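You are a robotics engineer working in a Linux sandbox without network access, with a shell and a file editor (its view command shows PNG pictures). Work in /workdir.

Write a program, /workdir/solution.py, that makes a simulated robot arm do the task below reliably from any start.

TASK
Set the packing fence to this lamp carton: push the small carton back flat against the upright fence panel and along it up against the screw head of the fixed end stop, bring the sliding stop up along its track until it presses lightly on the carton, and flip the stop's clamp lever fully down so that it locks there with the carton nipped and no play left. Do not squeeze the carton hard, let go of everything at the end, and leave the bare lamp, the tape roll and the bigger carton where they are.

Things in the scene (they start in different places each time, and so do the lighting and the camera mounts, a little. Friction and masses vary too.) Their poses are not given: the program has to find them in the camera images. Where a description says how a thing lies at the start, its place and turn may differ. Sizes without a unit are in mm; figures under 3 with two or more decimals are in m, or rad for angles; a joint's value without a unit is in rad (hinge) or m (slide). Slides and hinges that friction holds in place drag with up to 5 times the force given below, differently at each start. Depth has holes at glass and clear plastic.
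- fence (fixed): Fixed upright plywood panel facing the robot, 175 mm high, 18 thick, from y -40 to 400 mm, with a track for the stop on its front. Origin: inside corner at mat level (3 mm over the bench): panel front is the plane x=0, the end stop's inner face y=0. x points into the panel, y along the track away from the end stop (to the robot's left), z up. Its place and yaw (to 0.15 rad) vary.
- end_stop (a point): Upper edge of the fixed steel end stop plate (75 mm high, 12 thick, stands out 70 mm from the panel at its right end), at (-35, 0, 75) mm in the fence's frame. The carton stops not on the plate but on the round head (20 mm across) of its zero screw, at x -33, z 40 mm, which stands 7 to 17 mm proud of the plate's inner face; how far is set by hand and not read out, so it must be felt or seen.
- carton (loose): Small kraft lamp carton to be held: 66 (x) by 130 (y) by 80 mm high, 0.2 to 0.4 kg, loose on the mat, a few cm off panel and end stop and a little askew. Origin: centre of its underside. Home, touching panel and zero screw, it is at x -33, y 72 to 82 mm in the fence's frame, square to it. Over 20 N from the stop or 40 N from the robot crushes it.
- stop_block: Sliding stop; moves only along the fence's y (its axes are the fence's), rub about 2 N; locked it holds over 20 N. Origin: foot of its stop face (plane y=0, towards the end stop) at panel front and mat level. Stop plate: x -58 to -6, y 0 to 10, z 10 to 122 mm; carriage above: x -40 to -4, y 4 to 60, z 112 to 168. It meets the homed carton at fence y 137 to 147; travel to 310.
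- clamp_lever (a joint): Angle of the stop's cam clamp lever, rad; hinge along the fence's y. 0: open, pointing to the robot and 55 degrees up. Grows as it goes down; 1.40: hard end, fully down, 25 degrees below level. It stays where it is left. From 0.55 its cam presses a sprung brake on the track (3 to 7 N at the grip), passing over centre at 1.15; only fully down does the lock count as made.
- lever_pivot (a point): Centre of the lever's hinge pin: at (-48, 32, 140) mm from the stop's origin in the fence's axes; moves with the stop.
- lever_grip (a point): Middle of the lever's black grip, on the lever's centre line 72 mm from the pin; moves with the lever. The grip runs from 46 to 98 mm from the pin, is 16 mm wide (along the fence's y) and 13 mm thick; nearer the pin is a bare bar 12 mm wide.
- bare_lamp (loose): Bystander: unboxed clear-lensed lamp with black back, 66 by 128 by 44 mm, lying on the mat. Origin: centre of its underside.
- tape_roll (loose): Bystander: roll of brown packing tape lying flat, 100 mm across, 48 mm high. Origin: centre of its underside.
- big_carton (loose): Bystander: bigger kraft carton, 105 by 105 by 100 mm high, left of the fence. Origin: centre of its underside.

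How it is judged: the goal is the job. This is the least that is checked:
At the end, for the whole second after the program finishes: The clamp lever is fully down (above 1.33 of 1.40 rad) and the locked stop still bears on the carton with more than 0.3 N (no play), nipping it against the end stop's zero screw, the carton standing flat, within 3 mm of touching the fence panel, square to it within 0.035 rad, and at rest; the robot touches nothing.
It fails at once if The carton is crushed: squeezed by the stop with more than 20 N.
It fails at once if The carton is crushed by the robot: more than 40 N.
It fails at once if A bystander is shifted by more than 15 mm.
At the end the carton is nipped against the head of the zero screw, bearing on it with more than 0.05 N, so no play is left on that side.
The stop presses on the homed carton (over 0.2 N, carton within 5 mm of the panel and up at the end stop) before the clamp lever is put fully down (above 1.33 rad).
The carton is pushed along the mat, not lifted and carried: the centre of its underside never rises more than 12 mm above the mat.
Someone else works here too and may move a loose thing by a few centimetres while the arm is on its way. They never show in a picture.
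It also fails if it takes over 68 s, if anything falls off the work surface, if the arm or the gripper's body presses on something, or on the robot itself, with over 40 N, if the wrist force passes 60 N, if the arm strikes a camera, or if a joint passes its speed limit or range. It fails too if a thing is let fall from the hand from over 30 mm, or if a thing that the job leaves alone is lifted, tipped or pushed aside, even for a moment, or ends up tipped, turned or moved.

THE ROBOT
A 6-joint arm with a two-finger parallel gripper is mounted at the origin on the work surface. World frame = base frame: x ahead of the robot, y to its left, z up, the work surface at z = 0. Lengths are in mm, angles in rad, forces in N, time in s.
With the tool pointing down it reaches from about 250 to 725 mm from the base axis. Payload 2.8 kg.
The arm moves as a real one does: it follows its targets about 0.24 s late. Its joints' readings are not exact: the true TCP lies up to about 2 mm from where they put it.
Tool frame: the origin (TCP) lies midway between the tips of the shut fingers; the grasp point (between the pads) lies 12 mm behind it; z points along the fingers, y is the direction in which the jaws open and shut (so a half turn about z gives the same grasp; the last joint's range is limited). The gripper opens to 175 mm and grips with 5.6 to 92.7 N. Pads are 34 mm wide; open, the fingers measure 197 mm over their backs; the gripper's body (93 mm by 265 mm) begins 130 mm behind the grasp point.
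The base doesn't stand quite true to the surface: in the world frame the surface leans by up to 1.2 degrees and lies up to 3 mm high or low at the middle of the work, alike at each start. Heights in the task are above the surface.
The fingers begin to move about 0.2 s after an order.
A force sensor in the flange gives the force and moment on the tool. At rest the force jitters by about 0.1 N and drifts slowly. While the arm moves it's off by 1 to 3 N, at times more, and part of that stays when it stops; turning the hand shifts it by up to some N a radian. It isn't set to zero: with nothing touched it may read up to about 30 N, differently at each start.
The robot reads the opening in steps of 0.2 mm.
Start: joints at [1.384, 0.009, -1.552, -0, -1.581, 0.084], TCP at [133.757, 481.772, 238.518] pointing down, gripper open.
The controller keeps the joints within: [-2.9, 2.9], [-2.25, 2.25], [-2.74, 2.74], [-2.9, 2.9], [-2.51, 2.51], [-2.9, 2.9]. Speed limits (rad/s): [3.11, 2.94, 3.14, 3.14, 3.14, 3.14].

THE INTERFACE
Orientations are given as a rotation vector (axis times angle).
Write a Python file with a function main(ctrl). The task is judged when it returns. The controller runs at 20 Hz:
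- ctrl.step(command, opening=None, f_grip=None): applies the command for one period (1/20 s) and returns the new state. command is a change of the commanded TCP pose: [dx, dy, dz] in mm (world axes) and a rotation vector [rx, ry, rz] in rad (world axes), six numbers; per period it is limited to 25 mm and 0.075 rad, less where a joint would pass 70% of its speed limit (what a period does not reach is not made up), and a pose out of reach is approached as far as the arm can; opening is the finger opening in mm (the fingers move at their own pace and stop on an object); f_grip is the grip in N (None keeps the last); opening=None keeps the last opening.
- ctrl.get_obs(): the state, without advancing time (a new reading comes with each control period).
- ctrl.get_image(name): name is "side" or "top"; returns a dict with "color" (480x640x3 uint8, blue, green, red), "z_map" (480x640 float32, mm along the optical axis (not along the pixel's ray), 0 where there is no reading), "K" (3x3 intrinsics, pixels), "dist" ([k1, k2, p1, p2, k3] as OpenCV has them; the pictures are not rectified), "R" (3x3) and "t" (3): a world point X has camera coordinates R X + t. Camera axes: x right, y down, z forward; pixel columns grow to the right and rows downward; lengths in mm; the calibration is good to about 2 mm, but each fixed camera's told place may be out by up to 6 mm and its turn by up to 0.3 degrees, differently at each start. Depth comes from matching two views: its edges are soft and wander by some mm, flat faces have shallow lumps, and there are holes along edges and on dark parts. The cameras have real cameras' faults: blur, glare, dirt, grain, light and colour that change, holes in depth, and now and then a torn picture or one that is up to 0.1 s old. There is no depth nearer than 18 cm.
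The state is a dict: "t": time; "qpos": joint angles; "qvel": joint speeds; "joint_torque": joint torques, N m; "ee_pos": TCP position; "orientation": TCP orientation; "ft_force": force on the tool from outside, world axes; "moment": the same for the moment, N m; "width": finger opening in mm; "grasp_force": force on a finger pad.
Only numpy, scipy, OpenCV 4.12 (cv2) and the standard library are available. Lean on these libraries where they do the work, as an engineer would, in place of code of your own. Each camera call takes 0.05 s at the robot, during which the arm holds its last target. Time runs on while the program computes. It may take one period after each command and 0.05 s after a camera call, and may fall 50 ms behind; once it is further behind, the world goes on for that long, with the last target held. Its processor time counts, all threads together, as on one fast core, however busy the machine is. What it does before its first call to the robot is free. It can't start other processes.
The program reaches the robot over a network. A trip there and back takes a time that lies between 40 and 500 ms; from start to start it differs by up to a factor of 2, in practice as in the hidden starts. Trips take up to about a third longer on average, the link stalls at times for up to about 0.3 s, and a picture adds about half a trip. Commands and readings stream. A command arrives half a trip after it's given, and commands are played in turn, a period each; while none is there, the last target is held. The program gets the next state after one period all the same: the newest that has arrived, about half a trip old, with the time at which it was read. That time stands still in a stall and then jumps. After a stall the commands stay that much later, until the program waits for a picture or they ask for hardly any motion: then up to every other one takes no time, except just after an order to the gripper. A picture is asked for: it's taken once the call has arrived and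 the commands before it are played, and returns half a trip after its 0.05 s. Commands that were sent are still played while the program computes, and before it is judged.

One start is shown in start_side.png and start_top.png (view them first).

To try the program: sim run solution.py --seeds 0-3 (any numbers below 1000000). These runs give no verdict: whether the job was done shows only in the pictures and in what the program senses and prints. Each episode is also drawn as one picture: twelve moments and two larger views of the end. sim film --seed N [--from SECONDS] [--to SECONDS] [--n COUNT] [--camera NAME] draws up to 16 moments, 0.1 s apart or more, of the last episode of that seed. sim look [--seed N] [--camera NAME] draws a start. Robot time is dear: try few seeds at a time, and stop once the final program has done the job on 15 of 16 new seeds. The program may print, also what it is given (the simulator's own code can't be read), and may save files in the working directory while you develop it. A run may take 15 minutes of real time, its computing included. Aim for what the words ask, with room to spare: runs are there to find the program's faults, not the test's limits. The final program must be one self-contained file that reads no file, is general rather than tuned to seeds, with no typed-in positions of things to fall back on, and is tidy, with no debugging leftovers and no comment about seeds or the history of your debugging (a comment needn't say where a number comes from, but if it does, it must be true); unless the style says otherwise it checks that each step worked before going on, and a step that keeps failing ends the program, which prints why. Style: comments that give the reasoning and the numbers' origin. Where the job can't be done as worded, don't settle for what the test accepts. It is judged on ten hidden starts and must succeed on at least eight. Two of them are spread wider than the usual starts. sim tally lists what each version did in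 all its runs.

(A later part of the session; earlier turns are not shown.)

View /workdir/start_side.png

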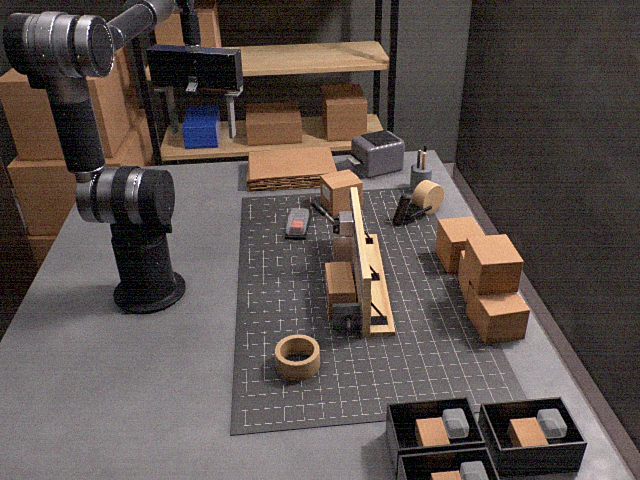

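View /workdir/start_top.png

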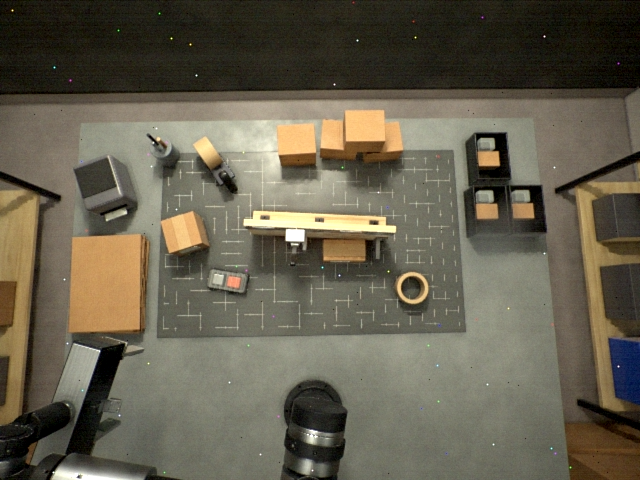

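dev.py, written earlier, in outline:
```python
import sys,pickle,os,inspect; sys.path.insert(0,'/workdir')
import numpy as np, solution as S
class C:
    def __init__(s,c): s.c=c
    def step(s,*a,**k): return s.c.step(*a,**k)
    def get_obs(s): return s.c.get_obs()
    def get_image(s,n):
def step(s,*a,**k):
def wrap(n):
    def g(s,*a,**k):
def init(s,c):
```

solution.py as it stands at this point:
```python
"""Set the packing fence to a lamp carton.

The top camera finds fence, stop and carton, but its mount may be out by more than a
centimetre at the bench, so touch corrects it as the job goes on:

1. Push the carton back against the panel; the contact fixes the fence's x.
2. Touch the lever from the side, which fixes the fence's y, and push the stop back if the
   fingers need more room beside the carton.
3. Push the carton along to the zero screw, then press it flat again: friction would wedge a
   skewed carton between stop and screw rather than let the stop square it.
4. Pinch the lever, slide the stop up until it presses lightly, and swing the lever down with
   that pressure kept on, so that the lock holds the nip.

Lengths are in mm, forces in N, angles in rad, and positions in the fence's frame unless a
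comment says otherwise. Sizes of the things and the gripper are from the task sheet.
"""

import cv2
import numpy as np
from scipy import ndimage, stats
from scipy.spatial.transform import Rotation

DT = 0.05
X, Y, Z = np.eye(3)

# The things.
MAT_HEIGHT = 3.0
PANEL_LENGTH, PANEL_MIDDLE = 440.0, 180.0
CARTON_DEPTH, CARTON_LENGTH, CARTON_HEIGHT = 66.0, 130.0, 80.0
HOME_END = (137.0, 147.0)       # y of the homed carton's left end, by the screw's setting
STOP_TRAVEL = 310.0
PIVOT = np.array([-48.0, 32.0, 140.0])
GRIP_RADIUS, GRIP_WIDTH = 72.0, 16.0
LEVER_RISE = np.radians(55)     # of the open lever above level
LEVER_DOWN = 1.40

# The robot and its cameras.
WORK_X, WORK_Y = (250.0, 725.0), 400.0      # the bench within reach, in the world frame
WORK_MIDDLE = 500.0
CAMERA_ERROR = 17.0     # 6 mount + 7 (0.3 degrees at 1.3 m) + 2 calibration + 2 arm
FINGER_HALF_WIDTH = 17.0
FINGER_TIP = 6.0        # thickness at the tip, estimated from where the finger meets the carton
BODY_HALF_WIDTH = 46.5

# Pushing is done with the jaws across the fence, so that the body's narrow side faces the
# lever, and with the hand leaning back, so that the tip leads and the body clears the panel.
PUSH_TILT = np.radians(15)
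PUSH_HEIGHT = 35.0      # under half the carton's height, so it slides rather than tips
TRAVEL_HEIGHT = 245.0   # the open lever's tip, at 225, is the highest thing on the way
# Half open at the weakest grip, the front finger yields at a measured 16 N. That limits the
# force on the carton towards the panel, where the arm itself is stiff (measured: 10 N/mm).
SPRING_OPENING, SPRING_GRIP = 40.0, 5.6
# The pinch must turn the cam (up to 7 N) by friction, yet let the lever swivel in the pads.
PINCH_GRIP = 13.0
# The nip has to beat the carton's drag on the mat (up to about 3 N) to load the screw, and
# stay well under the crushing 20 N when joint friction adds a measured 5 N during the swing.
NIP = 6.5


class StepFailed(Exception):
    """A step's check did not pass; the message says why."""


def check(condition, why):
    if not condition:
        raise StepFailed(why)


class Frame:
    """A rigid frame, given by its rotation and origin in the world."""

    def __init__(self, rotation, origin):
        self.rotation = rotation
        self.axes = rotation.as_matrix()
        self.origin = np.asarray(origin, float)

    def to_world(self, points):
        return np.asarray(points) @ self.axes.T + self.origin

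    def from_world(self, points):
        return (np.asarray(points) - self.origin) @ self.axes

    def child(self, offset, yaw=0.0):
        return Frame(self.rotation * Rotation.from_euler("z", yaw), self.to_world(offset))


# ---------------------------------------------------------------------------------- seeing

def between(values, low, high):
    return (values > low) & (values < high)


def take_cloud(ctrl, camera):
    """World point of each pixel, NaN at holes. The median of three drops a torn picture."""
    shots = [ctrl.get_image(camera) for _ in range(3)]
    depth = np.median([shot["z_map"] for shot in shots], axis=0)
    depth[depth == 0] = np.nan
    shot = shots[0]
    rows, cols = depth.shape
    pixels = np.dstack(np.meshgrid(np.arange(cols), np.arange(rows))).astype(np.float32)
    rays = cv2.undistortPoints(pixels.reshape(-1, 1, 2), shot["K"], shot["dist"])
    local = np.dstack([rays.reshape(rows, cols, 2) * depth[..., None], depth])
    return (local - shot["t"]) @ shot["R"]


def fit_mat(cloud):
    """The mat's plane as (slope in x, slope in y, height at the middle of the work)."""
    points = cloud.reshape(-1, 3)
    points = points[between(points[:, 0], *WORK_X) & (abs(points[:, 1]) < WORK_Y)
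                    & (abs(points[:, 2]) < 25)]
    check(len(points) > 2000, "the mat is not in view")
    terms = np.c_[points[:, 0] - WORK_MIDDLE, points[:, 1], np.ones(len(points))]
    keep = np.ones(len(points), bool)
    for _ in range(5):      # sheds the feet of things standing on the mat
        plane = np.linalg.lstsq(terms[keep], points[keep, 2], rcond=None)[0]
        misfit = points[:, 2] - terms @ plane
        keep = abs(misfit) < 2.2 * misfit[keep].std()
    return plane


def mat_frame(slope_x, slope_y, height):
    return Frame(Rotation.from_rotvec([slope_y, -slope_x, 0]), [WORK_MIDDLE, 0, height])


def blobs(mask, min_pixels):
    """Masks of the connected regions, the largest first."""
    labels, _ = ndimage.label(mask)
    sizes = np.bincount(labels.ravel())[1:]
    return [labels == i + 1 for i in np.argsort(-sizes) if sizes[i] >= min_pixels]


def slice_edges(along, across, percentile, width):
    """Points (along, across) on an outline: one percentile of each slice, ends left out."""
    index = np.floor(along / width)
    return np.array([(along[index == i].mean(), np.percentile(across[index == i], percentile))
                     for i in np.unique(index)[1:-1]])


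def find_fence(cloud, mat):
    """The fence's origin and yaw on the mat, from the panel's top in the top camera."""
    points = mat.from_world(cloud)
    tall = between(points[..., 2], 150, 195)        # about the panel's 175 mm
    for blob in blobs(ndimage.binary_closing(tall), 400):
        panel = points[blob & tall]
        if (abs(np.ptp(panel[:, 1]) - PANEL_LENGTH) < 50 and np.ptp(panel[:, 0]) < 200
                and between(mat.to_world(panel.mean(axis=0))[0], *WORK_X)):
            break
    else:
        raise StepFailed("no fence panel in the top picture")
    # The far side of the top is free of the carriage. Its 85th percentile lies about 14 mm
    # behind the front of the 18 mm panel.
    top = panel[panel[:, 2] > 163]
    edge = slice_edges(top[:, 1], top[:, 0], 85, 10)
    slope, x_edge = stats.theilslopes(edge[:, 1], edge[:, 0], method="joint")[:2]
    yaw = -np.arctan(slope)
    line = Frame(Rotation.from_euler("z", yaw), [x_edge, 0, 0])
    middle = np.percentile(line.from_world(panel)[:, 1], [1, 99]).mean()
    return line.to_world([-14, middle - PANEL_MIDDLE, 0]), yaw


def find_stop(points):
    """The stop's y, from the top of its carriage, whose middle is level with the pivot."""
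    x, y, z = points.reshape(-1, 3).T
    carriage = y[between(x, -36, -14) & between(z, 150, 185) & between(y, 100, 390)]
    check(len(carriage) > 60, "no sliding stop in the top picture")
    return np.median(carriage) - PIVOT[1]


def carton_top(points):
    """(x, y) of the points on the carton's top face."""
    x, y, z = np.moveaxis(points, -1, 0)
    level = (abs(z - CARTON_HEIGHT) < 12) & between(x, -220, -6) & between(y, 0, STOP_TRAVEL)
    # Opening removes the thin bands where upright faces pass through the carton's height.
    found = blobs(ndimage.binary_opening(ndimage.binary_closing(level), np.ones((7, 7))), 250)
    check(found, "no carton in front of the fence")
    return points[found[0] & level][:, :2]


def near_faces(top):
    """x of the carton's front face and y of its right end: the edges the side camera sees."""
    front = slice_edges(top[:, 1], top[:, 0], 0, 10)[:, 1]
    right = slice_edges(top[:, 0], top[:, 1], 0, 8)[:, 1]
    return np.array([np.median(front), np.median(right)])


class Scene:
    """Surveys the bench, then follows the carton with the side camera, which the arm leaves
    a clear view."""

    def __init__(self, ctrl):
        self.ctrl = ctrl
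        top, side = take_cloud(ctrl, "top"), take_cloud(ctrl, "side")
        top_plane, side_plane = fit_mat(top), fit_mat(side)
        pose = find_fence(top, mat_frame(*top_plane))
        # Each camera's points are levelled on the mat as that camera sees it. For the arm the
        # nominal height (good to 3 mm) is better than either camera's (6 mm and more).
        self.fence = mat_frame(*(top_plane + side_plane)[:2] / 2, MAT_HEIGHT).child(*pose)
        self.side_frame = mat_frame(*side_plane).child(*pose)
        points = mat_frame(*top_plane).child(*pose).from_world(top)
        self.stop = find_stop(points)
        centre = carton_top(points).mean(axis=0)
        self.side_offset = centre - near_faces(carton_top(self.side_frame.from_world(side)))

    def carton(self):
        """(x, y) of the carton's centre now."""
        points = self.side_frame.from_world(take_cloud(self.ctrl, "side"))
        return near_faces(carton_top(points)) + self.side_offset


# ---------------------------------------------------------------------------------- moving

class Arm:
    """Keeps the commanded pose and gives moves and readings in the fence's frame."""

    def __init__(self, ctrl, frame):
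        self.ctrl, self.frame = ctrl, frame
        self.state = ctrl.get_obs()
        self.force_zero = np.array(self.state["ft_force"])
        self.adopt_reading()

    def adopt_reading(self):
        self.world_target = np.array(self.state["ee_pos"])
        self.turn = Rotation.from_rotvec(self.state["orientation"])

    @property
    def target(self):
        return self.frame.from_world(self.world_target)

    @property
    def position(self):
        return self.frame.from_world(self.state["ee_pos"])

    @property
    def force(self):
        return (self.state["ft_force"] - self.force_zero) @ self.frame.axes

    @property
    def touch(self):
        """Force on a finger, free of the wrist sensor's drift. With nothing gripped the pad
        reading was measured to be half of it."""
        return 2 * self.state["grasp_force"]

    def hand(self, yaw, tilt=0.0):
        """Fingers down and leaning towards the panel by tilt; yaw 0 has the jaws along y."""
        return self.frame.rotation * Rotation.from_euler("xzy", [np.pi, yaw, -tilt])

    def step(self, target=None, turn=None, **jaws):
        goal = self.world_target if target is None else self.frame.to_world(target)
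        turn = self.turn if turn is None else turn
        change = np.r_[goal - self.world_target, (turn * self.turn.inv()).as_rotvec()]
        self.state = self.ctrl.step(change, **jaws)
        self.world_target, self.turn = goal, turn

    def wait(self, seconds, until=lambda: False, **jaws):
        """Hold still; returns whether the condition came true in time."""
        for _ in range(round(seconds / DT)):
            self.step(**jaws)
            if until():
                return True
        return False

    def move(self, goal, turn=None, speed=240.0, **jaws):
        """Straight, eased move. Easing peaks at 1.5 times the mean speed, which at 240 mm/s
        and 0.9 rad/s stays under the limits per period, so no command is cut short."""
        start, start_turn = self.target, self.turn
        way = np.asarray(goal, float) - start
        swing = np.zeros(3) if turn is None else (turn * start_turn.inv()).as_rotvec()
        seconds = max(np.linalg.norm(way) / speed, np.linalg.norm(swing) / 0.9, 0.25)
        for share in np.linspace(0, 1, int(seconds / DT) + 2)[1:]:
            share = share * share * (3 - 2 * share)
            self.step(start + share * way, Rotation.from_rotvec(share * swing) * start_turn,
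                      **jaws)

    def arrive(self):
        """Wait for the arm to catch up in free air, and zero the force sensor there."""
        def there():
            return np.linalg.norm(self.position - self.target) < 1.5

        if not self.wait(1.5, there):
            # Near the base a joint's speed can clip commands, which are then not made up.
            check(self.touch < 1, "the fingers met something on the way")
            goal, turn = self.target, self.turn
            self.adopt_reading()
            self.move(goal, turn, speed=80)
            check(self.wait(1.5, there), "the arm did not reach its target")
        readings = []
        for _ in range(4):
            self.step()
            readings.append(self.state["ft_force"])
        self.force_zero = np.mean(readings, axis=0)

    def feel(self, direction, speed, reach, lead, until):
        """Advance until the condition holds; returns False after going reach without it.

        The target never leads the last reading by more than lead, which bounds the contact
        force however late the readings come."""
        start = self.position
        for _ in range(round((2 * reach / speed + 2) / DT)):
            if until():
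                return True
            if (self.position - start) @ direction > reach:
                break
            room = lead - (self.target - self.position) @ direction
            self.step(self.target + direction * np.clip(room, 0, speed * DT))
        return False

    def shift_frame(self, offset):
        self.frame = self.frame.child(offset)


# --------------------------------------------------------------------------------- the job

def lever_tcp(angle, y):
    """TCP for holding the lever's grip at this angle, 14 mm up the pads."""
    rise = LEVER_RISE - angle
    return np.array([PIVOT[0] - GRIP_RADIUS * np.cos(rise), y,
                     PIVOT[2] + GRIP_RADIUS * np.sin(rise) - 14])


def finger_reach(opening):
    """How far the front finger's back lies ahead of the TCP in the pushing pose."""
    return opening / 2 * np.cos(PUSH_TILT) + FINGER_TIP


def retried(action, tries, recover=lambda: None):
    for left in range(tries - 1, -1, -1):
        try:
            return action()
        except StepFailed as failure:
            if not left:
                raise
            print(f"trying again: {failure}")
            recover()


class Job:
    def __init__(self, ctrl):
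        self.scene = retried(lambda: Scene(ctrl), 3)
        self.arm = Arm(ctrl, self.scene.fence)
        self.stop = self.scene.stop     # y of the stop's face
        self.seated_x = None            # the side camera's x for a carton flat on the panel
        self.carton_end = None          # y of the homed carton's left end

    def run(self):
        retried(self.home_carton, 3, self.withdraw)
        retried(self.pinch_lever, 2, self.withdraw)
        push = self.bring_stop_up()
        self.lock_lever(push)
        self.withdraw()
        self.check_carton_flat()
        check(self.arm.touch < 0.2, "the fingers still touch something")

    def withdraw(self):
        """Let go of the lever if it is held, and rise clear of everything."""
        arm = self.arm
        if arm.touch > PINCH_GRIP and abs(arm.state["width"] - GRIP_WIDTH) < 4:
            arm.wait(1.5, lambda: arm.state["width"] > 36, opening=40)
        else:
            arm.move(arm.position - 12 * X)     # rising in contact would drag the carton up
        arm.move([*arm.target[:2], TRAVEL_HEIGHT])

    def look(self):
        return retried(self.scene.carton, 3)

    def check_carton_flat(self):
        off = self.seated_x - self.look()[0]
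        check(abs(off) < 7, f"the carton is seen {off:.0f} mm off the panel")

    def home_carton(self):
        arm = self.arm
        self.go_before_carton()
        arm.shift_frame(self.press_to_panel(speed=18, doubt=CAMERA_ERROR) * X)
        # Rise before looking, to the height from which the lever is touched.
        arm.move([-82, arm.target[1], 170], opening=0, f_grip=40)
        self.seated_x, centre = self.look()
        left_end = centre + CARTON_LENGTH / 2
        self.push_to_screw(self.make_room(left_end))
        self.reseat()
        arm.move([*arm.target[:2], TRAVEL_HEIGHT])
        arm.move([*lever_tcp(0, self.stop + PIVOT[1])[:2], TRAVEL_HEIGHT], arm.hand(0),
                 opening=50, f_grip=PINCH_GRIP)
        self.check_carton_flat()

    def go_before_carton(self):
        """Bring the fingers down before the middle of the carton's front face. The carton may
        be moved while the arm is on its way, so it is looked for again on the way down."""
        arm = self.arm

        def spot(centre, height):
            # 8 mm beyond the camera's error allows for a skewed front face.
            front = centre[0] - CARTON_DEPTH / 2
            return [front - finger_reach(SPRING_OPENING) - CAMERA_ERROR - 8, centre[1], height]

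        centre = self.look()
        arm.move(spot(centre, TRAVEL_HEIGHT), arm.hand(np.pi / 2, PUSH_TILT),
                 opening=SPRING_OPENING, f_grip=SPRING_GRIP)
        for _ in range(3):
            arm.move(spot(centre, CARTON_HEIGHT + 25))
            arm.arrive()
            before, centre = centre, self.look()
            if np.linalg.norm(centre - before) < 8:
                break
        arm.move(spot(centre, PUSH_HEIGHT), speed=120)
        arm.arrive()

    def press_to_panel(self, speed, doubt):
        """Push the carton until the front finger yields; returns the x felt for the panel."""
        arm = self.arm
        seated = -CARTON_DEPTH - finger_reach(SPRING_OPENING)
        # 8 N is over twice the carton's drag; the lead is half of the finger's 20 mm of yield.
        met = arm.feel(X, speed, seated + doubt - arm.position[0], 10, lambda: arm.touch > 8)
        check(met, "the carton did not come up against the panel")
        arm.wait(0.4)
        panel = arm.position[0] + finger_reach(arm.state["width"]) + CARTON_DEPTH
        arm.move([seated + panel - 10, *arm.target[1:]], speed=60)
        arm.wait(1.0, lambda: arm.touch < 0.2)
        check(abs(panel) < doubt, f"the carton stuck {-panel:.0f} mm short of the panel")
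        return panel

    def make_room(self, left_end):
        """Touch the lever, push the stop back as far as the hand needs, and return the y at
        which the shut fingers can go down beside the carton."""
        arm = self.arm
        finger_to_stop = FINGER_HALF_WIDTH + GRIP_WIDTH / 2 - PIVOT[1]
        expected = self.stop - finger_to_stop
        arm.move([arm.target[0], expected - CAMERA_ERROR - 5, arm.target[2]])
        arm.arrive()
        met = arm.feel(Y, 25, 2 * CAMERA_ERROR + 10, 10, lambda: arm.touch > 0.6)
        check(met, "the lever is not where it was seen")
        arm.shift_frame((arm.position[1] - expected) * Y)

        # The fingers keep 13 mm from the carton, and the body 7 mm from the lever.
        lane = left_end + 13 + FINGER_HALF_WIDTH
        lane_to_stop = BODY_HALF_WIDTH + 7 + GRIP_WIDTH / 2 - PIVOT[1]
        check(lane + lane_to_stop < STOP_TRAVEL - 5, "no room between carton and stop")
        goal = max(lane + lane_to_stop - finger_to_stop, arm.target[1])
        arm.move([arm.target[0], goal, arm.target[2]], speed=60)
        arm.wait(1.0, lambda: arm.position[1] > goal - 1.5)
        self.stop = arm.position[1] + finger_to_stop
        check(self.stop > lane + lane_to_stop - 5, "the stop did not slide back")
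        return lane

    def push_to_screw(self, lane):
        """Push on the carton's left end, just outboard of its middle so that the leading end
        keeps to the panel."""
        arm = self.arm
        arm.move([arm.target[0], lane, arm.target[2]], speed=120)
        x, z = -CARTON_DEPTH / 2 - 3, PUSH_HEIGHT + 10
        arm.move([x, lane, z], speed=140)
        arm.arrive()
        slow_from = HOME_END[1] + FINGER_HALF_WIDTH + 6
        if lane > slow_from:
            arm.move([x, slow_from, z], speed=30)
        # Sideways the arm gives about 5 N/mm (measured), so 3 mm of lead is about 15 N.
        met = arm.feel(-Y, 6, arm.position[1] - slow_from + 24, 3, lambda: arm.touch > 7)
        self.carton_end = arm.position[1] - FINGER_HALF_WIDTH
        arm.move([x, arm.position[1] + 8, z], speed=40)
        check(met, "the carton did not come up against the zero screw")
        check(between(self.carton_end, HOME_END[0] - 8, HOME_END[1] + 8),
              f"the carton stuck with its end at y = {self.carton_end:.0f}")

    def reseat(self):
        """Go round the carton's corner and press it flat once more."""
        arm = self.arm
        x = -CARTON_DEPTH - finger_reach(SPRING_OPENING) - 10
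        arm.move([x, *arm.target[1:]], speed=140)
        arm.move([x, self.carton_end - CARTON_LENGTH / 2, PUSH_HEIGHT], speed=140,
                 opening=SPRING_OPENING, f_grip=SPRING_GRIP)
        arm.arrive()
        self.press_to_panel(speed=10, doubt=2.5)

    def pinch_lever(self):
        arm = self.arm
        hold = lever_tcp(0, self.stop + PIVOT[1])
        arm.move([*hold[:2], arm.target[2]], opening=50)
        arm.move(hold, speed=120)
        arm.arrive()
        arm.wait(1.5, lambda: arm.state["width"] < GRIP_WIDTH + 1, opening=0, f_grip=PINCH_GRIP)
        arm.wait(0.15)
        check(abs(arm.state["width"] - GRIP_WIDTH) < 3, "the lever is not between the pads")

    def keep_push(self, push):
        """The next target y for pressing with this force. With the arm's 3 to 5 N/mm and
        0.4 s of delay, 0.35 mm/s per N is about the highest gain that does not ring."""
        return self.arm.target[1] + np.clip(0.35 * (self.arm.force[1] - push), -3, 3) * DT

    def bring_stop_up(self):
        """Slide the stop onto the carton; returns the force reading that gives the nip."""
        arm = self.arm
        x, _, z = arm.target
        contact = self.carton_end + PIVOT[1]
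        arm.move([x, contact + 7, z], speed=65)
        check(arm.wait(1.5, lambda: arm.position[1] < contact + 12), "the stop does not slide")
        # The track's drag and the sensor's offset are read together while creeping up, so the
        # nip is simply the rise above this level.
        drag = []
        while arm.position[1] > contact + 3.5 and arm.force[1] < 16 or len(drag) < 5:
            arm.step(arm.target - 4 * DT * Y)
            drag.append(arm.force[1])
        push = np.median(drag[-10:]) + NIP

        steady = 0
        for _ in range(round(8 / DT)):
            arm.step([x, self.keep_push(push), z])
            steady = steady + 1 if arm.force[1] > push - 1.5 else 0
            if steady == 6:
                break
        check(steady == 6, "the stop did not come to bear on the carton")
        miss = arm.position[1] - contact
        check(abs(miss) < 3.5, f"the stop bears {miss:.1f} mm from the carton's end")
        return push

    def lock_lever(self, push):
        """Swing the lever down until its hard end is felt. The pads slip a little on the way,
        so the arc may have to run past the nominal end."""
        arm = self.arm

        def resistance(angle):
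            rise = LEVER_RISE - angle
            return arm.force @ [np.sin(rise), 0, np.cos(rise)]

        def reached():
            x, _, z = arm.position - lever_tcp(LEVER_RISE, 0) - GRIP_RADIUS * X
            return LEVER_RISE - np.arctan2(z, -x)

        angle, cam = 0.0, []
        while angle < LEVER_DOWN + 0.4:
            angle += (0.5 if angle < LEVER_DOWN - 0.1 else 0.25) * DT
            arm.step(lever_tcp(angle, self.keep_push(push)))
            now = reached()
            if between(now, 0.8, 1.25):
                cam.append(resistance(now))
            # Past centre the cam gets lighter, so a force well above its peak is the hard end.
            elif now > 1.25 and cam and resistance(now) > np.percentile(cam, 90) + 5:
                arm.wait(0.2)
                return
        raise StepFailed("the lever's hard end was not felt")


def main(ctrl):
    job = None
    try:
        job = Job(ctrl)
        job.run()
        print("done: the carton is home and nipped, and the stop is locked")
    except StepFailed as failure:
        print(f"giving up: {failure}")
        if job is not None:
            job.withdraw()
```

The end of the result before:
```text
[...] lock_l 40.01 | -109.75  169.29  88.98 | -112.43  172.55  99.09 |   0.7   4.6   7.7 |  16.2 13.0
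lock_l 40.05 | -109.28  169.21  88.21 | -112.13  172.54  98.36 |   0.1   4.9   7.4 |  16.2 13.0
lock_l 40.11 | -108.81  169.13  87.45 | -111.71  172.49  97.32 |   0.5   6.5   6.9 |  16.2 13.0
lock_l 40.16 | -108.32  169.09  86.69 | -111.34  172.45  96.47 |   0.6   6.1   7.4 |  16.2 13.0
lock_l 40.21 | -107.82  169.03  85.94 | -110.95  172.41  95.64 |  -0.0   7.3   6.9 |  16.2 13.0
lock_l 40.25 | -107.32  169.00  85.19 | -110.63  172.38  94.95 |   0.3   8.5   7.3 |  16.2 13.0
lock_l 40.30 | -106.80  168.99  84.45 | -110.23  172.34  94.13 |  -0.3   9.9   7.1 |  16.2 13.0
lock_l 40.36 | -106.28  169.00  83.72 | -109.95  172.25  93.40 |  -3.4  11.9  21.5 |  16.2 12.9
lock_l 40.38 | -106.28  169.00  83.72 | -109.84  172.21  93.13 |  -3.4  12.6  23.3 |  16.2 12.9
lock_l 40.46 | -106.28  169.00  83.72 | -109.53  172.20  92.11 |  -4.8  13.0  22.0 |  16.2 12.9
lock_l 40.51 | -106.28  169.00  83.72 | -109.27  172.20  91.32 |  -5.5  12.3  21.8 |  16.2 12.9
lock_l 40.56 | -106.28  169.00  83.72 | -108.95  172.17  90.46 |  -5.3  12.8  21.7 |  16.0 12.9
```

```bash
cd /workdir; cat > probe.py <<'E'
import sys; sys.path.insert(0,'/workdir')
import dev, numpy as np, solution as S
from solution import X,Y,Z
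def press(s,speed,doubt):
    a=s.arm; a.move([-66-S.finger_reach(40)-5-13,*a.target[1:]],speed=15); a.wait(.5); a.move(a.target-10*X); a.wait(.3); return -5.
def two(s,x0,x1,name):
    a=s.arm; y=s.carton_end-65
    a.move([*a.target[:2],245]); a.move([x0,y,245],a.hand(0),opening=90,f_grip=60); a.move([x0,y,40],speed=160); a.arrive()
    r=[]
    while a.target[0]<x1 and a.touch<12: a.step(a.target+.15*X); r.append((a.position[0],-a.force[0],a.touch))
    print(name,' '.join('%.1f:%.1f/%.1f'%q for q in r[::3] if q[2]>0)); a.wait(.5); a.move(a.target-8*X); a.wait(.3)
S.Job.press_to_panel=press
S.Job.reseat=lambda s: two(s,-102,-89,'free')
S.Job.check_carton_flat=lambda s:None
run=S.Job.run
def r(s):
    run(s); two(s,-93,-85,'clamped')
S.Job.run=r
main=dev.main
E
sim run probe.py --seeds 0
```

```text
seed 0: ran (51.11 s, 0.09 s of it while the program computed)
  peaks (forces smoothed over 0.04 s; joint_speed as a share of its limit): {'wrist_N': 29.43, 'joint_speed': 0.34}
  printed:
    fence [ 521. -167.    4.] yaw -0.135 stop 208.7
      0.8 look [-50.2 109.3]  
      5.1 look [-49.3 107.8]  
      6.8 go_before_carton   |F| 4
     10.1 look [-43.8 107.7]  
     13.6 make_room 202.7 stop 231.3 shift [-5.  -0.7  0. ] |F| 4
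     19.4 push_to_screw  first 168.6 seen 172.7 end 143.2 |F| 13
    free -93.3:0.6/0.6 -92.9:2.1/1.7 -92.5:3.3/2.5 -92.1:4.3/3.3 -91.7:3.8/3.4 -91.3:4.6/3.9 -90.9:4.7/4.1
     33.6 pinch_lever   |F| 3
     38.7 bring_stop_up 9.1 miss 0.37 maxFy 8.6 |F| 22
     42.1 lock_lever  Fy<.8 6.9..15.1 all 2.8..15.1 res 6 6 6 7 8 8 8 8 8 6 5 25 hard@1.38 |F| 29
     43.1 withdraw   |F| 29
    clamped -89.3:1.4/1.1 -89.1:6.8/6.7 -88.6:6.7/6.2 -88.2:5.7/6.2 -87.7:6.0/6.2 -87.3:6.4/6.1 -86.9:6.2/6.1 -86.5:6.6/6.5
    done: the carton is home and nipped, and the stop is locked
    data/r_10094.pkl q3min -2.43
seed 0 drawn, picture: /workdir/pics/film_11_0.png
1 run
```

```bash
cd /workdir; python3 - <<'E'
s=open('solution.py').read()
s=s.replace("PUSH_TILT = np.radians(15)","PUSH_TILT = np.radians(11)")
s=s.replace("FINGER_TIP = 6.0 ","FINGER_TIP = 8.0 ")
s=s.replace("NIP = 6.5","NIP = 6.0")
s=s.replace("""        arm.wait(0.4)
        panel =""","""        panel =""")
s=s.replace("""            angle += (0.5 if angle < LEVER_DOWN - 0.1 else 0.25) * DT
""","""            # Slowly until the brake bites, as a swing in the push still reaches the carton,
            # and slowly again into the hard end.
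            angle += (0.5 if between(angle, 0.6, LEVER_DOWN - 0.1) else 0.25) * DT
""")
s=s.replace("speed=18, doubt","speed=16, doubt").replace("speed=10, doubt","speed=8, doubt")
open('solution.py','w').write(s)
E
sim run dev.py --seeds 4-9
```

```text
seed 4: ran (46.07 s, 0.18 s of it while the program computed)
  peaks (forces smoothed over 0.04 s; joint_speed as a share of its limit): {'wrist_N': 26.6, 'joint_speed': 0.52}
  printed:
    fence [ 548. -194.    5.] yaw -0.134 stop 248.4
      1.0 look [-60.5 115.7]  
      5.8 look [-61.8 116.9]  
      7.6 go_before_carton   |F| 4
     12.0 press_to_panel 3.6  |F| 20
     12.6 look [-27.8 115.7]  
     16.1 make_room 210.7 stop 256.1 shift [3.6 0.9 0. ] |F| 3
     22.8 push_to_screw  first 178.3 seen 180.7 end 140.6 |F| 13
     26.9 press_to_panel 0.2  |F| 21
     29.6 look [-26.   67.4]  
     32.3 pinch_lever   |F| 4
     38.2 bring_stop_up 8.7 miss -0.52 maxFy 8.0 |F| 23
     43.0 lock_lever  Fy<.8 5.2..14.0 all 1.9..14.0 res 8 8 8 10 11 11 12 12 11 10 9 22 hard@1.39 |F| 27
     44.2 withdraw   |F| 26
     44.2 look [-30.3  67.5]  
    done: the carton is home and nipped, and the stop is locked
    data/r_1345.pkl q3min -2.31
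seed 5: ran (43.98 s, 0.17 s of it while the program computed)
  peaks (forces smoothed over 0.04 s; joint_speed as a share of its limit): {'wrist_N': 26.5, 'joint_speed': 0.51}
  printed:
    fence [ 496. -119.    3.] yaw -0.064 stop 228.9
      1.2 look [-61.5  94.5]  
      5.6 look [-61.9  95. ]  
      7.4 go_before_carton   |F| 4
     11.6 press_to_panel 1.0  |F| 22
     12.2 look [-32.2  79.1]  
     15.6 make_room 174.1 stop 236.1 shift [ 1.  -0.1 -0. ] |F| 3
     21.3 push_to_screw  first 155.7 seen 144.1 end 139.8 |F| 13
     25.2 press_to_panel -0.1  |F| 21
     27.9 look [-30.3  71.9]  
     30.7 pinch_lever   |F| 5
     35.7 bring_stop_up 8.7 miss 0.19 maxFy 8.1 |F| 22
     40.7 lock_lever  Fy<.8 5.4..13.8 all 2.3..13.8 res 5 5 5 6 8 9 9 9 9 8 6 7 hard@1.41 |F| 27
     42.0 withdraw   |F| 27
     42.0 look [-31.  72.]  
    done: the carton is home and nipped, and the stop is locked
    data/r_3960.pkl q3min -2.49
seed 6: ran (48.36 s, 0.15 s of it while the program computed)
  peaks (forces smoothed over 0.04 s; joint_speed as a share of its limit): {'wrist_N': 30.3, 'joint_speed': 0.54}
  printed:
    fence [ 584. -195.    6.] yaw -0.024 stop 273.7
      1.4 look [-59.4 103. ]  
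      6.2 look [-58.6 109. ]  
      8.1 go_before_carton   |F| 3
     12.4 press_to_panel 1.7  |F| 22
     13.0 look [-30.9 116. ]  
     16.9 make_room 211.0 stop 281.4 shift [1.7 5.2 0. ] |F| 4
     24.5 push_to_screw  first 176.6 seen 181.0 end 138.1 |F| 12
     28.5 press_to_panel -0.4  |F| 20
     31.2 look [-30.9  71.1]  
     34.1 pinch_lever   |F| 5
     39.7 bring_stop_up 8.3 miss 0.11 maxFy 7.5 |F| 30
     45.1 lock_lever  Fy<.8 6.1..13.2 all 1.6..13.2 res 6 6 5 6 7 8 9 9 8 8 7 6 5 hard@1.54 |F| 30
     46.3 withdraw   |F| 30
     46.3 look [-30.3  75.5]  
    done: the carton is home and nipped, and the stop is locked
    data/r_22373.pkl q3min -2.24
seed 7: ran (43.12 s, 0.17 s of it while the program computed)
  peaks (forces smoothed over 0.04 s; joint_speed as a share of its limit): {'wrist_N': 27.94, 'joint_speed': 0.5}
  printed:
    fence [ 606. -164.    6.] yaw -0.080 stop 233.5
      0.9 look [-52.5 119.7]  
      5.6 look [-50. 119.]  
      7.3 go_before_carton   |F| 3
     10.8 press_to_panel 1.4  |F| 21
     11.4 look [-32.6 117.5]  
     14.9 make_room 212.5 stop 240.5 shift [1.4 1.7 0. ] |F| 3
     20.5 push_to_screw  first 183.5 seen 182.5 end 146.5 |F| 12
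     24.4 press_to_panel -0.2  |F| 20
     27.1 look [-32.7  60.7]  
     29.8 pinch_lever   |F| 4
     35.1 bring_stop_up 8.5 miss -0.12 maxFy 7.6 |F| 24
     40.1 lock_lever  Fy<.8 6.6..14.0 all 1.9..14.0 res 6 7 7 7 9 11 10 12 10 10 9 8 hard@1.46 |F| 29
     41.3 withdraw   |F| 27
     41.3 look [-32.4  59.2]  
    done: the carton is home and nipped, and the stop is locked
    data/r_2825.pkl q3min -2.16
seed 8: ran (45.84 s, 0.14 s of it while the program computed)
  peaks (forces smoothed over 0.04 s; joint_speed as a share of its limit): {'wrist_N': 24.63, 'joint_speed': 0.52}
  printed:
    fence [ 649. -199.    7.] yaw 0.089 stop 229.1
      1.0 look [-60.   96.4]  
      6.1 look [-57.   97.2]  
      8.0 go_before_carton   |F| 4
     12.0 press_to_panel -0.9  |F| 21
     12.6 look [-32.   97.2]  
     16.3 make_room 192.2 stop 236.9 shift [-0.9  3.3 -0. ] |F| 4
     22.6 push_to_screw  first 160.3 seen 162.2 end 139.1 |F| 13
     26.8 press_to_panel 0.0  |F| 21
     29.5 look [-31.6  75.1]  
     32.3 pinch_lever   |F| 7
     37.6 bring_stop_up 8.8 miss -0.28 maxFy 7.8 |F| 21
     42.7 lock_lever  Fy<.8 7.6..10.4 all 7.6..12.0 res 5 5 5 6 7 8 9 8 8 8 7 6 hard@1.46 |F| 26
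     43.9 withdraw   |F| 24
     43.9 look [-32.8  74.5]  
    done: the carton is home and nipped, and the stop is locked
    data/r_35201.pkl q3min -2.05
seed 9: ran (41.99 s, 0.16 s of it while the program computed)
  peaks (forces smoothed over 0.04 s; joint_speed as a share of its limit): {'wrist_N': 23.27, 'joint_speed': 0.49}
  printed:
    fence [ 615. -150.    5.] yaw 0.078 stop 215.7
      1.0 look [-43.4  94.8]  
      5.7 look [-43.1  94.9]  
      7.5 go_before_carton   |F| 4
     10.2 press_to_panel -5.0  |F| 20
     10.8 look [-28.   91.9]  
     14.1 make_room 186.9 stop 222.9 shift [-5.  -1.3  0. ] |F| 4
     18.9 push_to_screw  first 156.3 seen 156.9 end 146.1 |F| 13
     23.1 press_to_panel 0.0  |F| 21
     25.7 look [-28.4  63.1]  
     28.4 pinch_lever   |F| 4
     33.9 bring_stop_up 8.4 miss -0.38 maxFy 7.8 |F| 23
     39.0 lock_lever  Fy<.8 7.6..11.2 all 1.4..11.3 res 5 5 6 5 7 8 9 8 9 8 7 6 hard@1.46 |F| 24
     40.1 withdraw   |F| 23
     40.1 look [-27.4  65.1]  
    done: the carton is home and nipped, and the stop is locked
    data/r_7530.pkl q3min -2.14
seed 4 drawn, picture: /workdir/pics/film_17_4.png
seed 5 drawn, picture: /workdir/pics/film_17_5.png
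seed 6 drawn, picture: /workdir/pics/film_17_6.png
seed 7 drawn, picture: /workdir/pics/film_17_7.png
seed 8 drawn, picture: /workdir/pics/film_17_8.png
seed 9 drawn, picture: /workdir/pics/film_17_9.png
6 run
```

```bash
cd /workdir; cat > c.py <<'E'
import pickle,numpy as np,cv2,solution as S,sys
class Rep:
    def __init__(s,imgs): s.i=iter(imgs)
    def get_image(s,n): m,im=next(s.i); assert m==n; return im
def ortho(shots,fr,h,s=1.5):
    xs=np.arange(30,-130,-1/s); ys=np.arange(240,-40,-1/s)
    Y,X=np.meshgrid(ys,xs); P=fr.to_world(np.dstack([X,Y,X*0+h])).reshape(-1,3)
    im=shots[0]; uv=cv2.projectPoints(P,cv2.Rodrigues(im['R'])[0],im['t'],im['K'],im['dist'])[0].reshape(*X.shape,2).astype(np.float32)
    c=np.median([i['color'] for i in shots],0).astype(np.uint8)
    return cv2.remap(c,uv[...,0],uv[...,1],cv2.INTER_CUBIC)
if __name__=='__main__':
  rows=[]
  for k in [1345,3960,22373,2825,35201,7530,22420,2006]:
    log,imgs=pickle.load(open('data/r_%d.pkl'%k,'rb')); sc=S.Scene(Rep(imgs)); I=[i for n,i in imgs]
    rows.append(np.hstack([ortho(I[j:j+3],sc.side_frame,80) for j in (3,9,12,15,18)]))
  cv2.imwrite('pics/o.png',np.vstack(rows))
E
python3 c.py
```

View /workdir/pics/o.png

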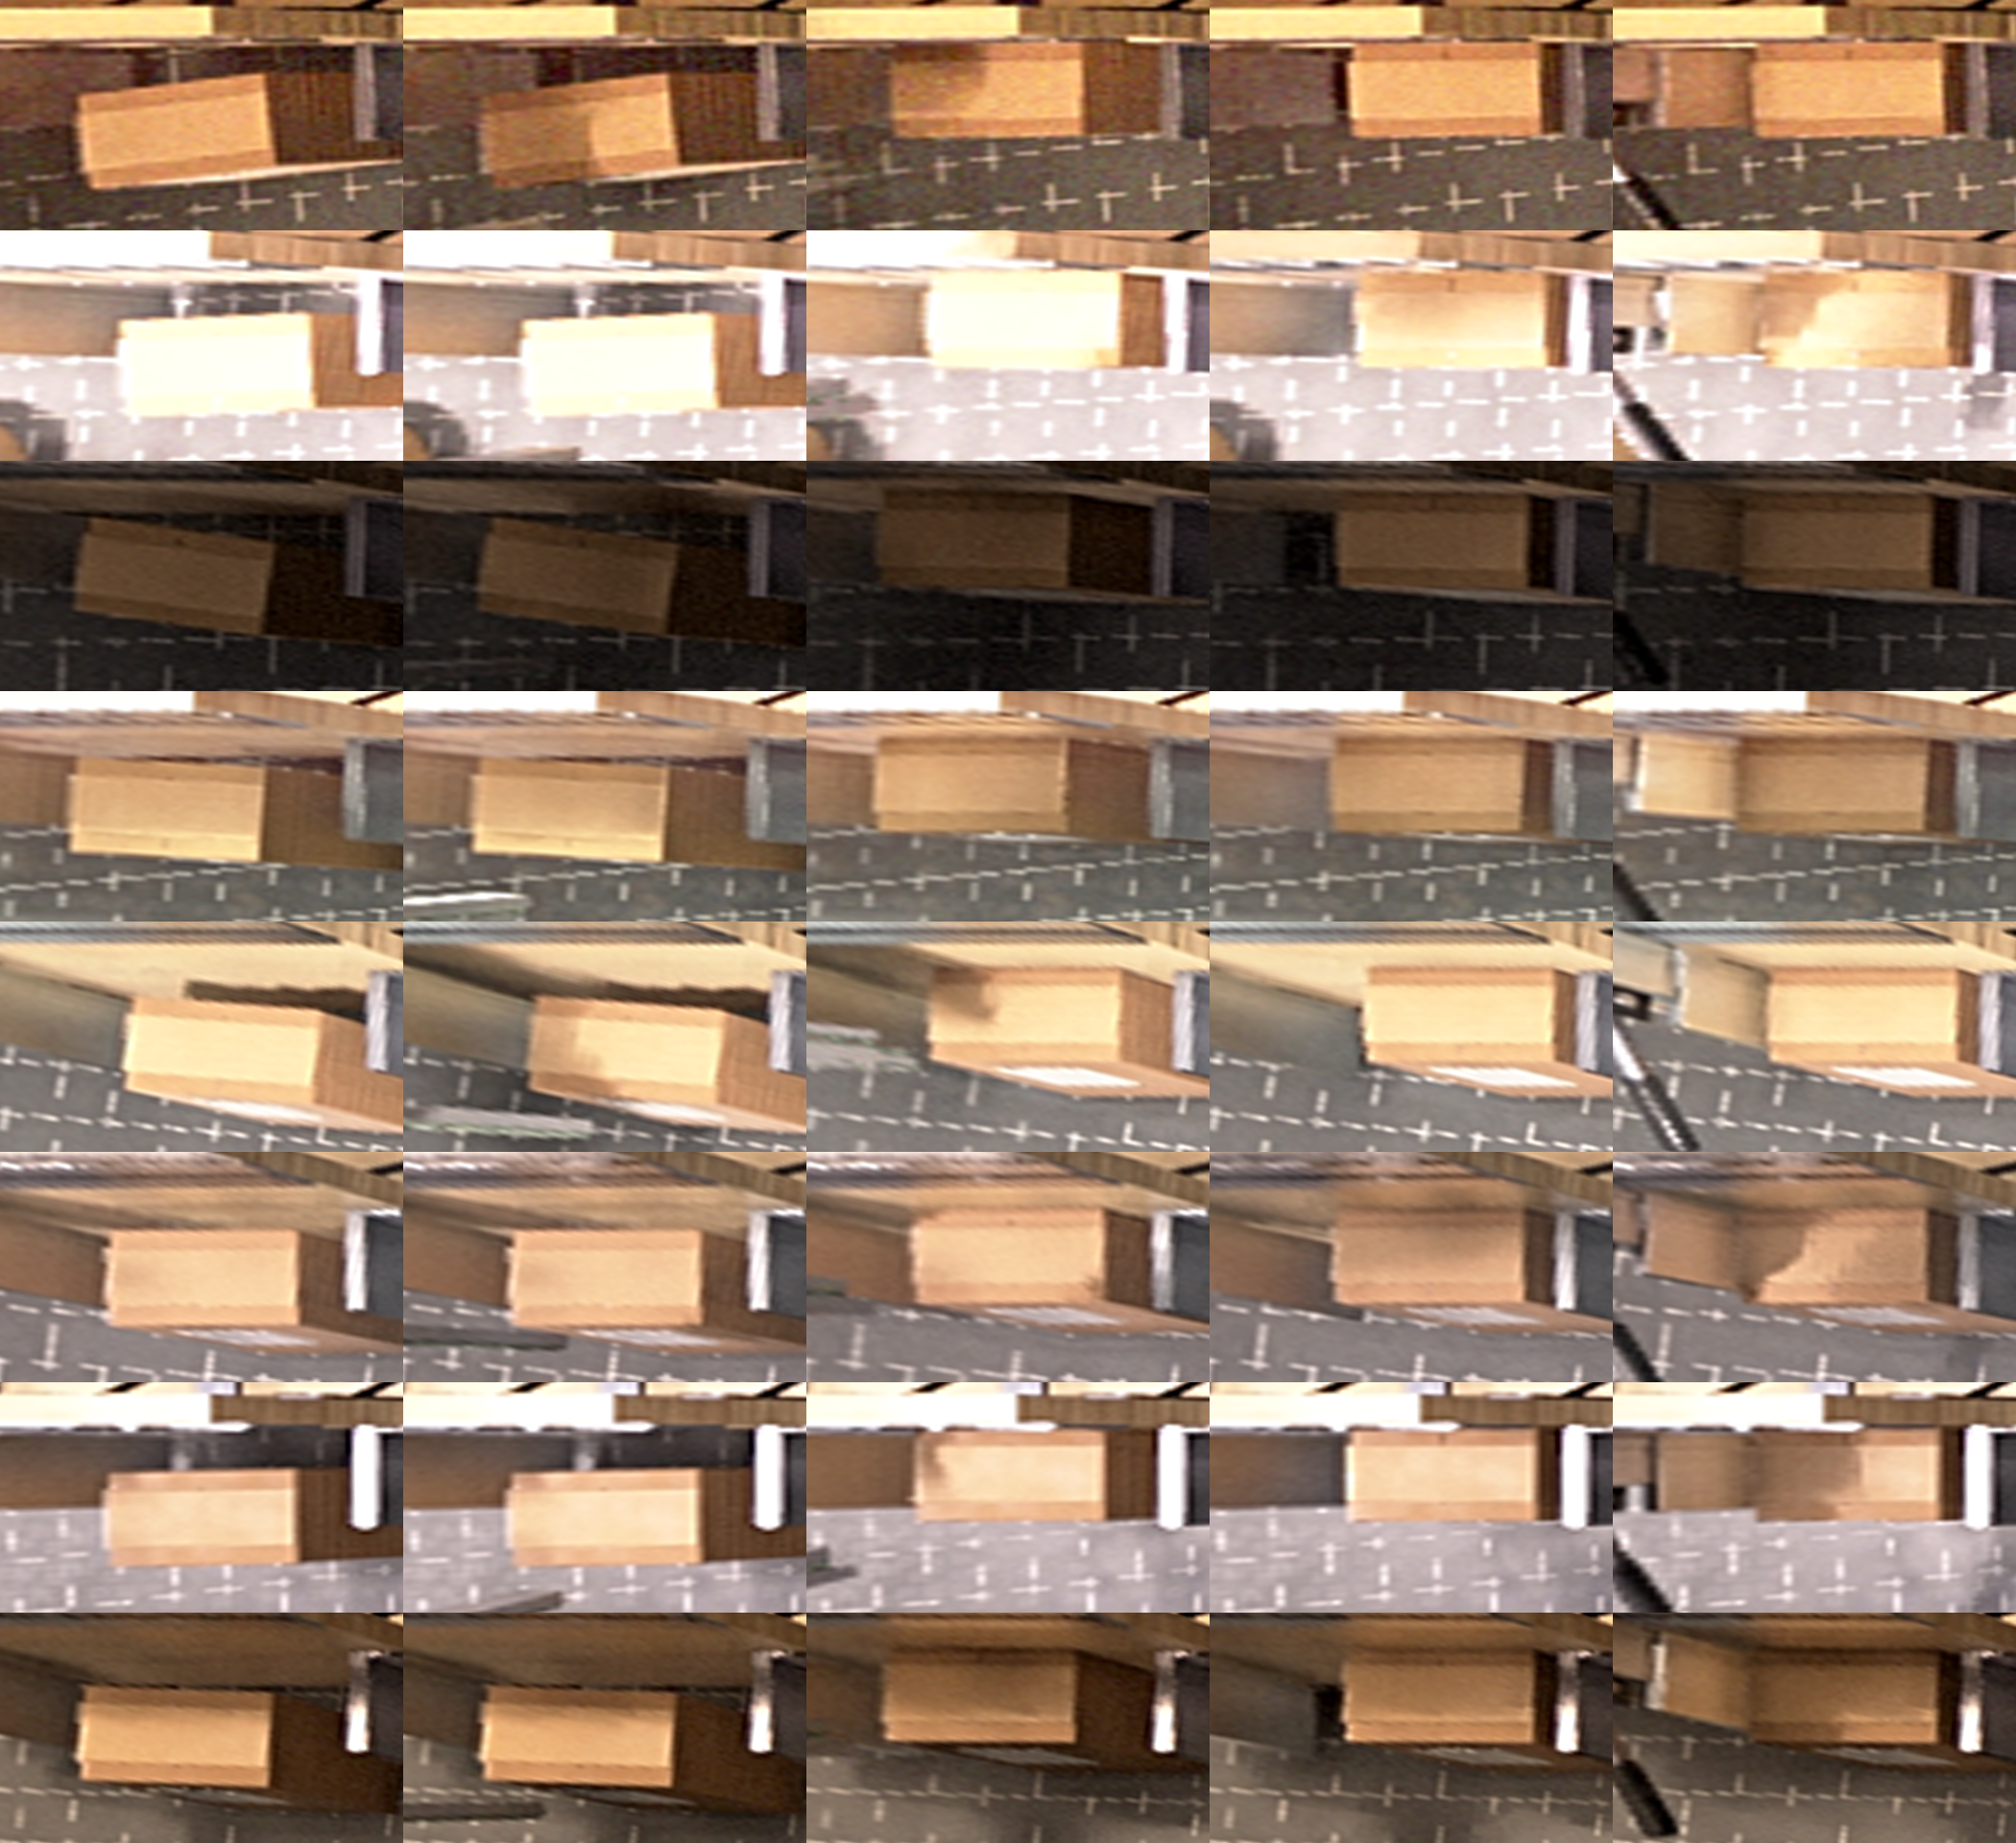

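```bash
cd /workdir; python3 - <<'E'
s=open('solution.py').read()
a=s.index("def take_cloud"); b=s.index("def fit_mat")
s=s[:a]+'''class Picture:
    """The median of three shots, which drops a torn one and calms the depth noise."""

    def __init__(self, ctrl, camera):
        shots = [ctrl.get_image(camera) for _ in range(3)]
        self.K, self.dist, self.R, self.t = (shots[0][key] for key in ("K", "dist", "R", "t"))
        self.grey = np.median([cv2.cvtColor(shot["color"], cv2.COLOR_BGR2GRAY)
                               for shot in shots], axis=0)
        depth = np.median([shot["z_map"] for shot in shots], axis=0)
        depth[depth == 0] = np.nan
        rows, cols = depth.shape
        pixels = np.dstack(np.meshgrid(np.arange(cols), np.arange(rows))).astype(np.float32)
        rays = cv2.undistortPoints(pixels.reshape(-1, 1, 2), self.K, self.dist)
        local = np.dstack([rays.reshape(rows, cols, 2) * depth[..., None], depth])
        self.cloud = (local - self.t) @ self.R      # world point per pixel, NaN at holes

    def brightness(self, points):
        """Grey level where these world points appear."""
        pixels = cv2.projectPoints(points.reshape(-1, 3), cv2.Rodrigues(self.R)[0], self.t,
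                                   self.K, self.dist)[0][:, 0]
        values = ndimage.map_coordinates(self.grey, pixels.T[::-1], order=1, mode="nearest")
        return values.reshape(points.shape[:-1])


'''+s[b:]
a=s.index("def near_faces"); b=s.index("# ---------------------------------------------------------------------------------- moving")
s=s[:a]+'''def near_faces(picture, frame):
    """x of the carton's front face and y of its right end: the edges the side camera sees."""
    top = carton_top(frame.from_world(picture.cloud))
    front = np.median(slice_edges(top[:, 1], top[:, 0], 0, 10)[:, 1])
    rough = np.median(slice_edges(top[:, 0], top[:, 1], 0, 8)[:, 1])
    # Depth smears the right end into the end stop, so that edge is taken from brightness, in
    # 1 mm steps along the carton's middle: the end face is darker than the top. The top must
    # stay bright for 25 mm, which the end stop's 12 mm wide top does not.
    ys = rough + np.arange(-25, 60)
    grid = np.meshgrid(front + CARTON_DEPTH / 2 + np.arange(-18, 19, 2), ys, CARTON_HEIGHT)
    profile = np.log(picture.brightness(frame.to_world(np.concatenate(grid, axis=2))).mean(1) + 5)
    steps = np.arange(5, len(ys) - 25)
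    rise = [profile[i + 3:i + 25].min() - profile[i - 5:i - 2].mean() for i in steps]
    check(max(rise) > 0.05, "the carton's end does not show")
    near = steps[np.argmax(rise)] + np.arange(-4, 5)
    return np.array([front, ys[near[np.argmax(np.gradient(profile)[near])]]])


class Scene:
    """Surveys the bench, then follows the carton with the side camera, whose view the arm
    does not block."""

    def __init__(self, ctrl):
        self.ctrl = ctrl
        top, side = Picture(ctrl, "top"), Picture(ctrl, "side")
        top_plane, side_plane = fit_mat(top.cloud), fit_mat(side.cloud)
        pose = find_fence(top.cloud, mat_frame(*top_plane))
        # Each camera's points are levelled on the mat as that camera sees it. For the arm the
        # nominal height (good to 3 mm) is better than either camera's (6 mm and more).
        self.fence = mat_frame(*(top_plane + side_plane)[:2] / 2, MAT_HEIGHT).child(*pose)
        self.side_frame = mat_frame(*side_plane).child(*pose)
        points = mat_frame(*top_plane).child(*pose).from_world(top.cloud)
        self.stop = find_stop(points)
        # Seeing the carton in both cameras ties the side camera to the top one.
        self.side_offset = carton_top(points).mean(axis=0) - near_faces(side, self.side_frame)

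    def carton(self):
        """(x, y) of the carton's centre now."""
        return near_faces(Picture(self.ctrl, "side"), self.side_frame) + self.side_offset


'''+s[b:]
open('solution.py','w').write(s)
E
cat > d.py <<'E'
from c import *
import glob
for f in sorted(glob.glob('data/r_*.pkl')):
    log,imgs=pickle.load(open(f,'rb')); sc=S.Scene(Rep(imgs)); out=[]
    for i in range((len(imgs)-6)//3):
        try: out.append(sc.carton().round(1))
        except S.StepFailed as e: out.append(str(e))
    L=np.array([r[1:] for r in log if r[0]=='push_t']); 
    if len(L)==0: print(f,*out); continue
    m=(L[:,11]>.15)&(L[:,6]<60)
    print(f,*out,'touch first %.1f end %.1f'%(L[m][0,5]-82,L[:,5].min()-82),sc.side_offset.round())
E
python3 d.py
```

```text
data/r_10094.pkl [-50.2 109.3] [-49.3 108.8] [-43.8 105.7] touch first 103.6 end 78.1 [31. 63.]
data/r_1345.pkl [-60.5 116.7] [-61.8 111.9] [-27.8 109.7] [-26.   72.4] [-30.3  72.5] touch first 113.3 end 75.6 [26. 62.]
data/r_2006.pkl [-60.2 114.9] [-61.6 114.7] [-33.5 116.3] [-32.8  76.6] [-32.4  76.5] touch first 109.9 end 71.2 [26. 63.]
data/r_22373.pkl [-59.4 110. ] [-58.6 110. ] [-30.9 117. ] [-30.9  76.1] [-30.3  76.5] touch first 111.6 end 73.0 [23. 60.]
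data/r_22420.pkl [-62.4  97.4] [-62.1  97.6] [-34.5  97.6] [-30.6  76.6] [-32.6  76.6] touch first 94.4 end 75.3 [24. 66.]
data/r_2825.pkl [-52.5 116.7] [-50. 117.] [-32.6 119.5] [-32.7  81.7] [-32.4  81.2] touch first 118.5 end 81.5 [29. 60.]
data/r_35201.pkl [-60.   97.4] [-57.   97.2] [-32.   99.2] [-31.6  78.1] [-32.8  77.5] touch first 95.3 end 74.0 [33. 77.]
data/r_3960.pkl [-61.5  94.5] [-61.9  95. ] [-32.2  93.1] [-30.3  77.9] [-31.  78.] touch first 90.7 end 74.8 [27. 71.]
data/r_7530.pkl [-43.4  92.8] [-43.1  92.9] [-28.   92.9] [-28.4  82.1] [-27.4  82.1] touch first 91.3 end 81.1 [41. 60.]
```

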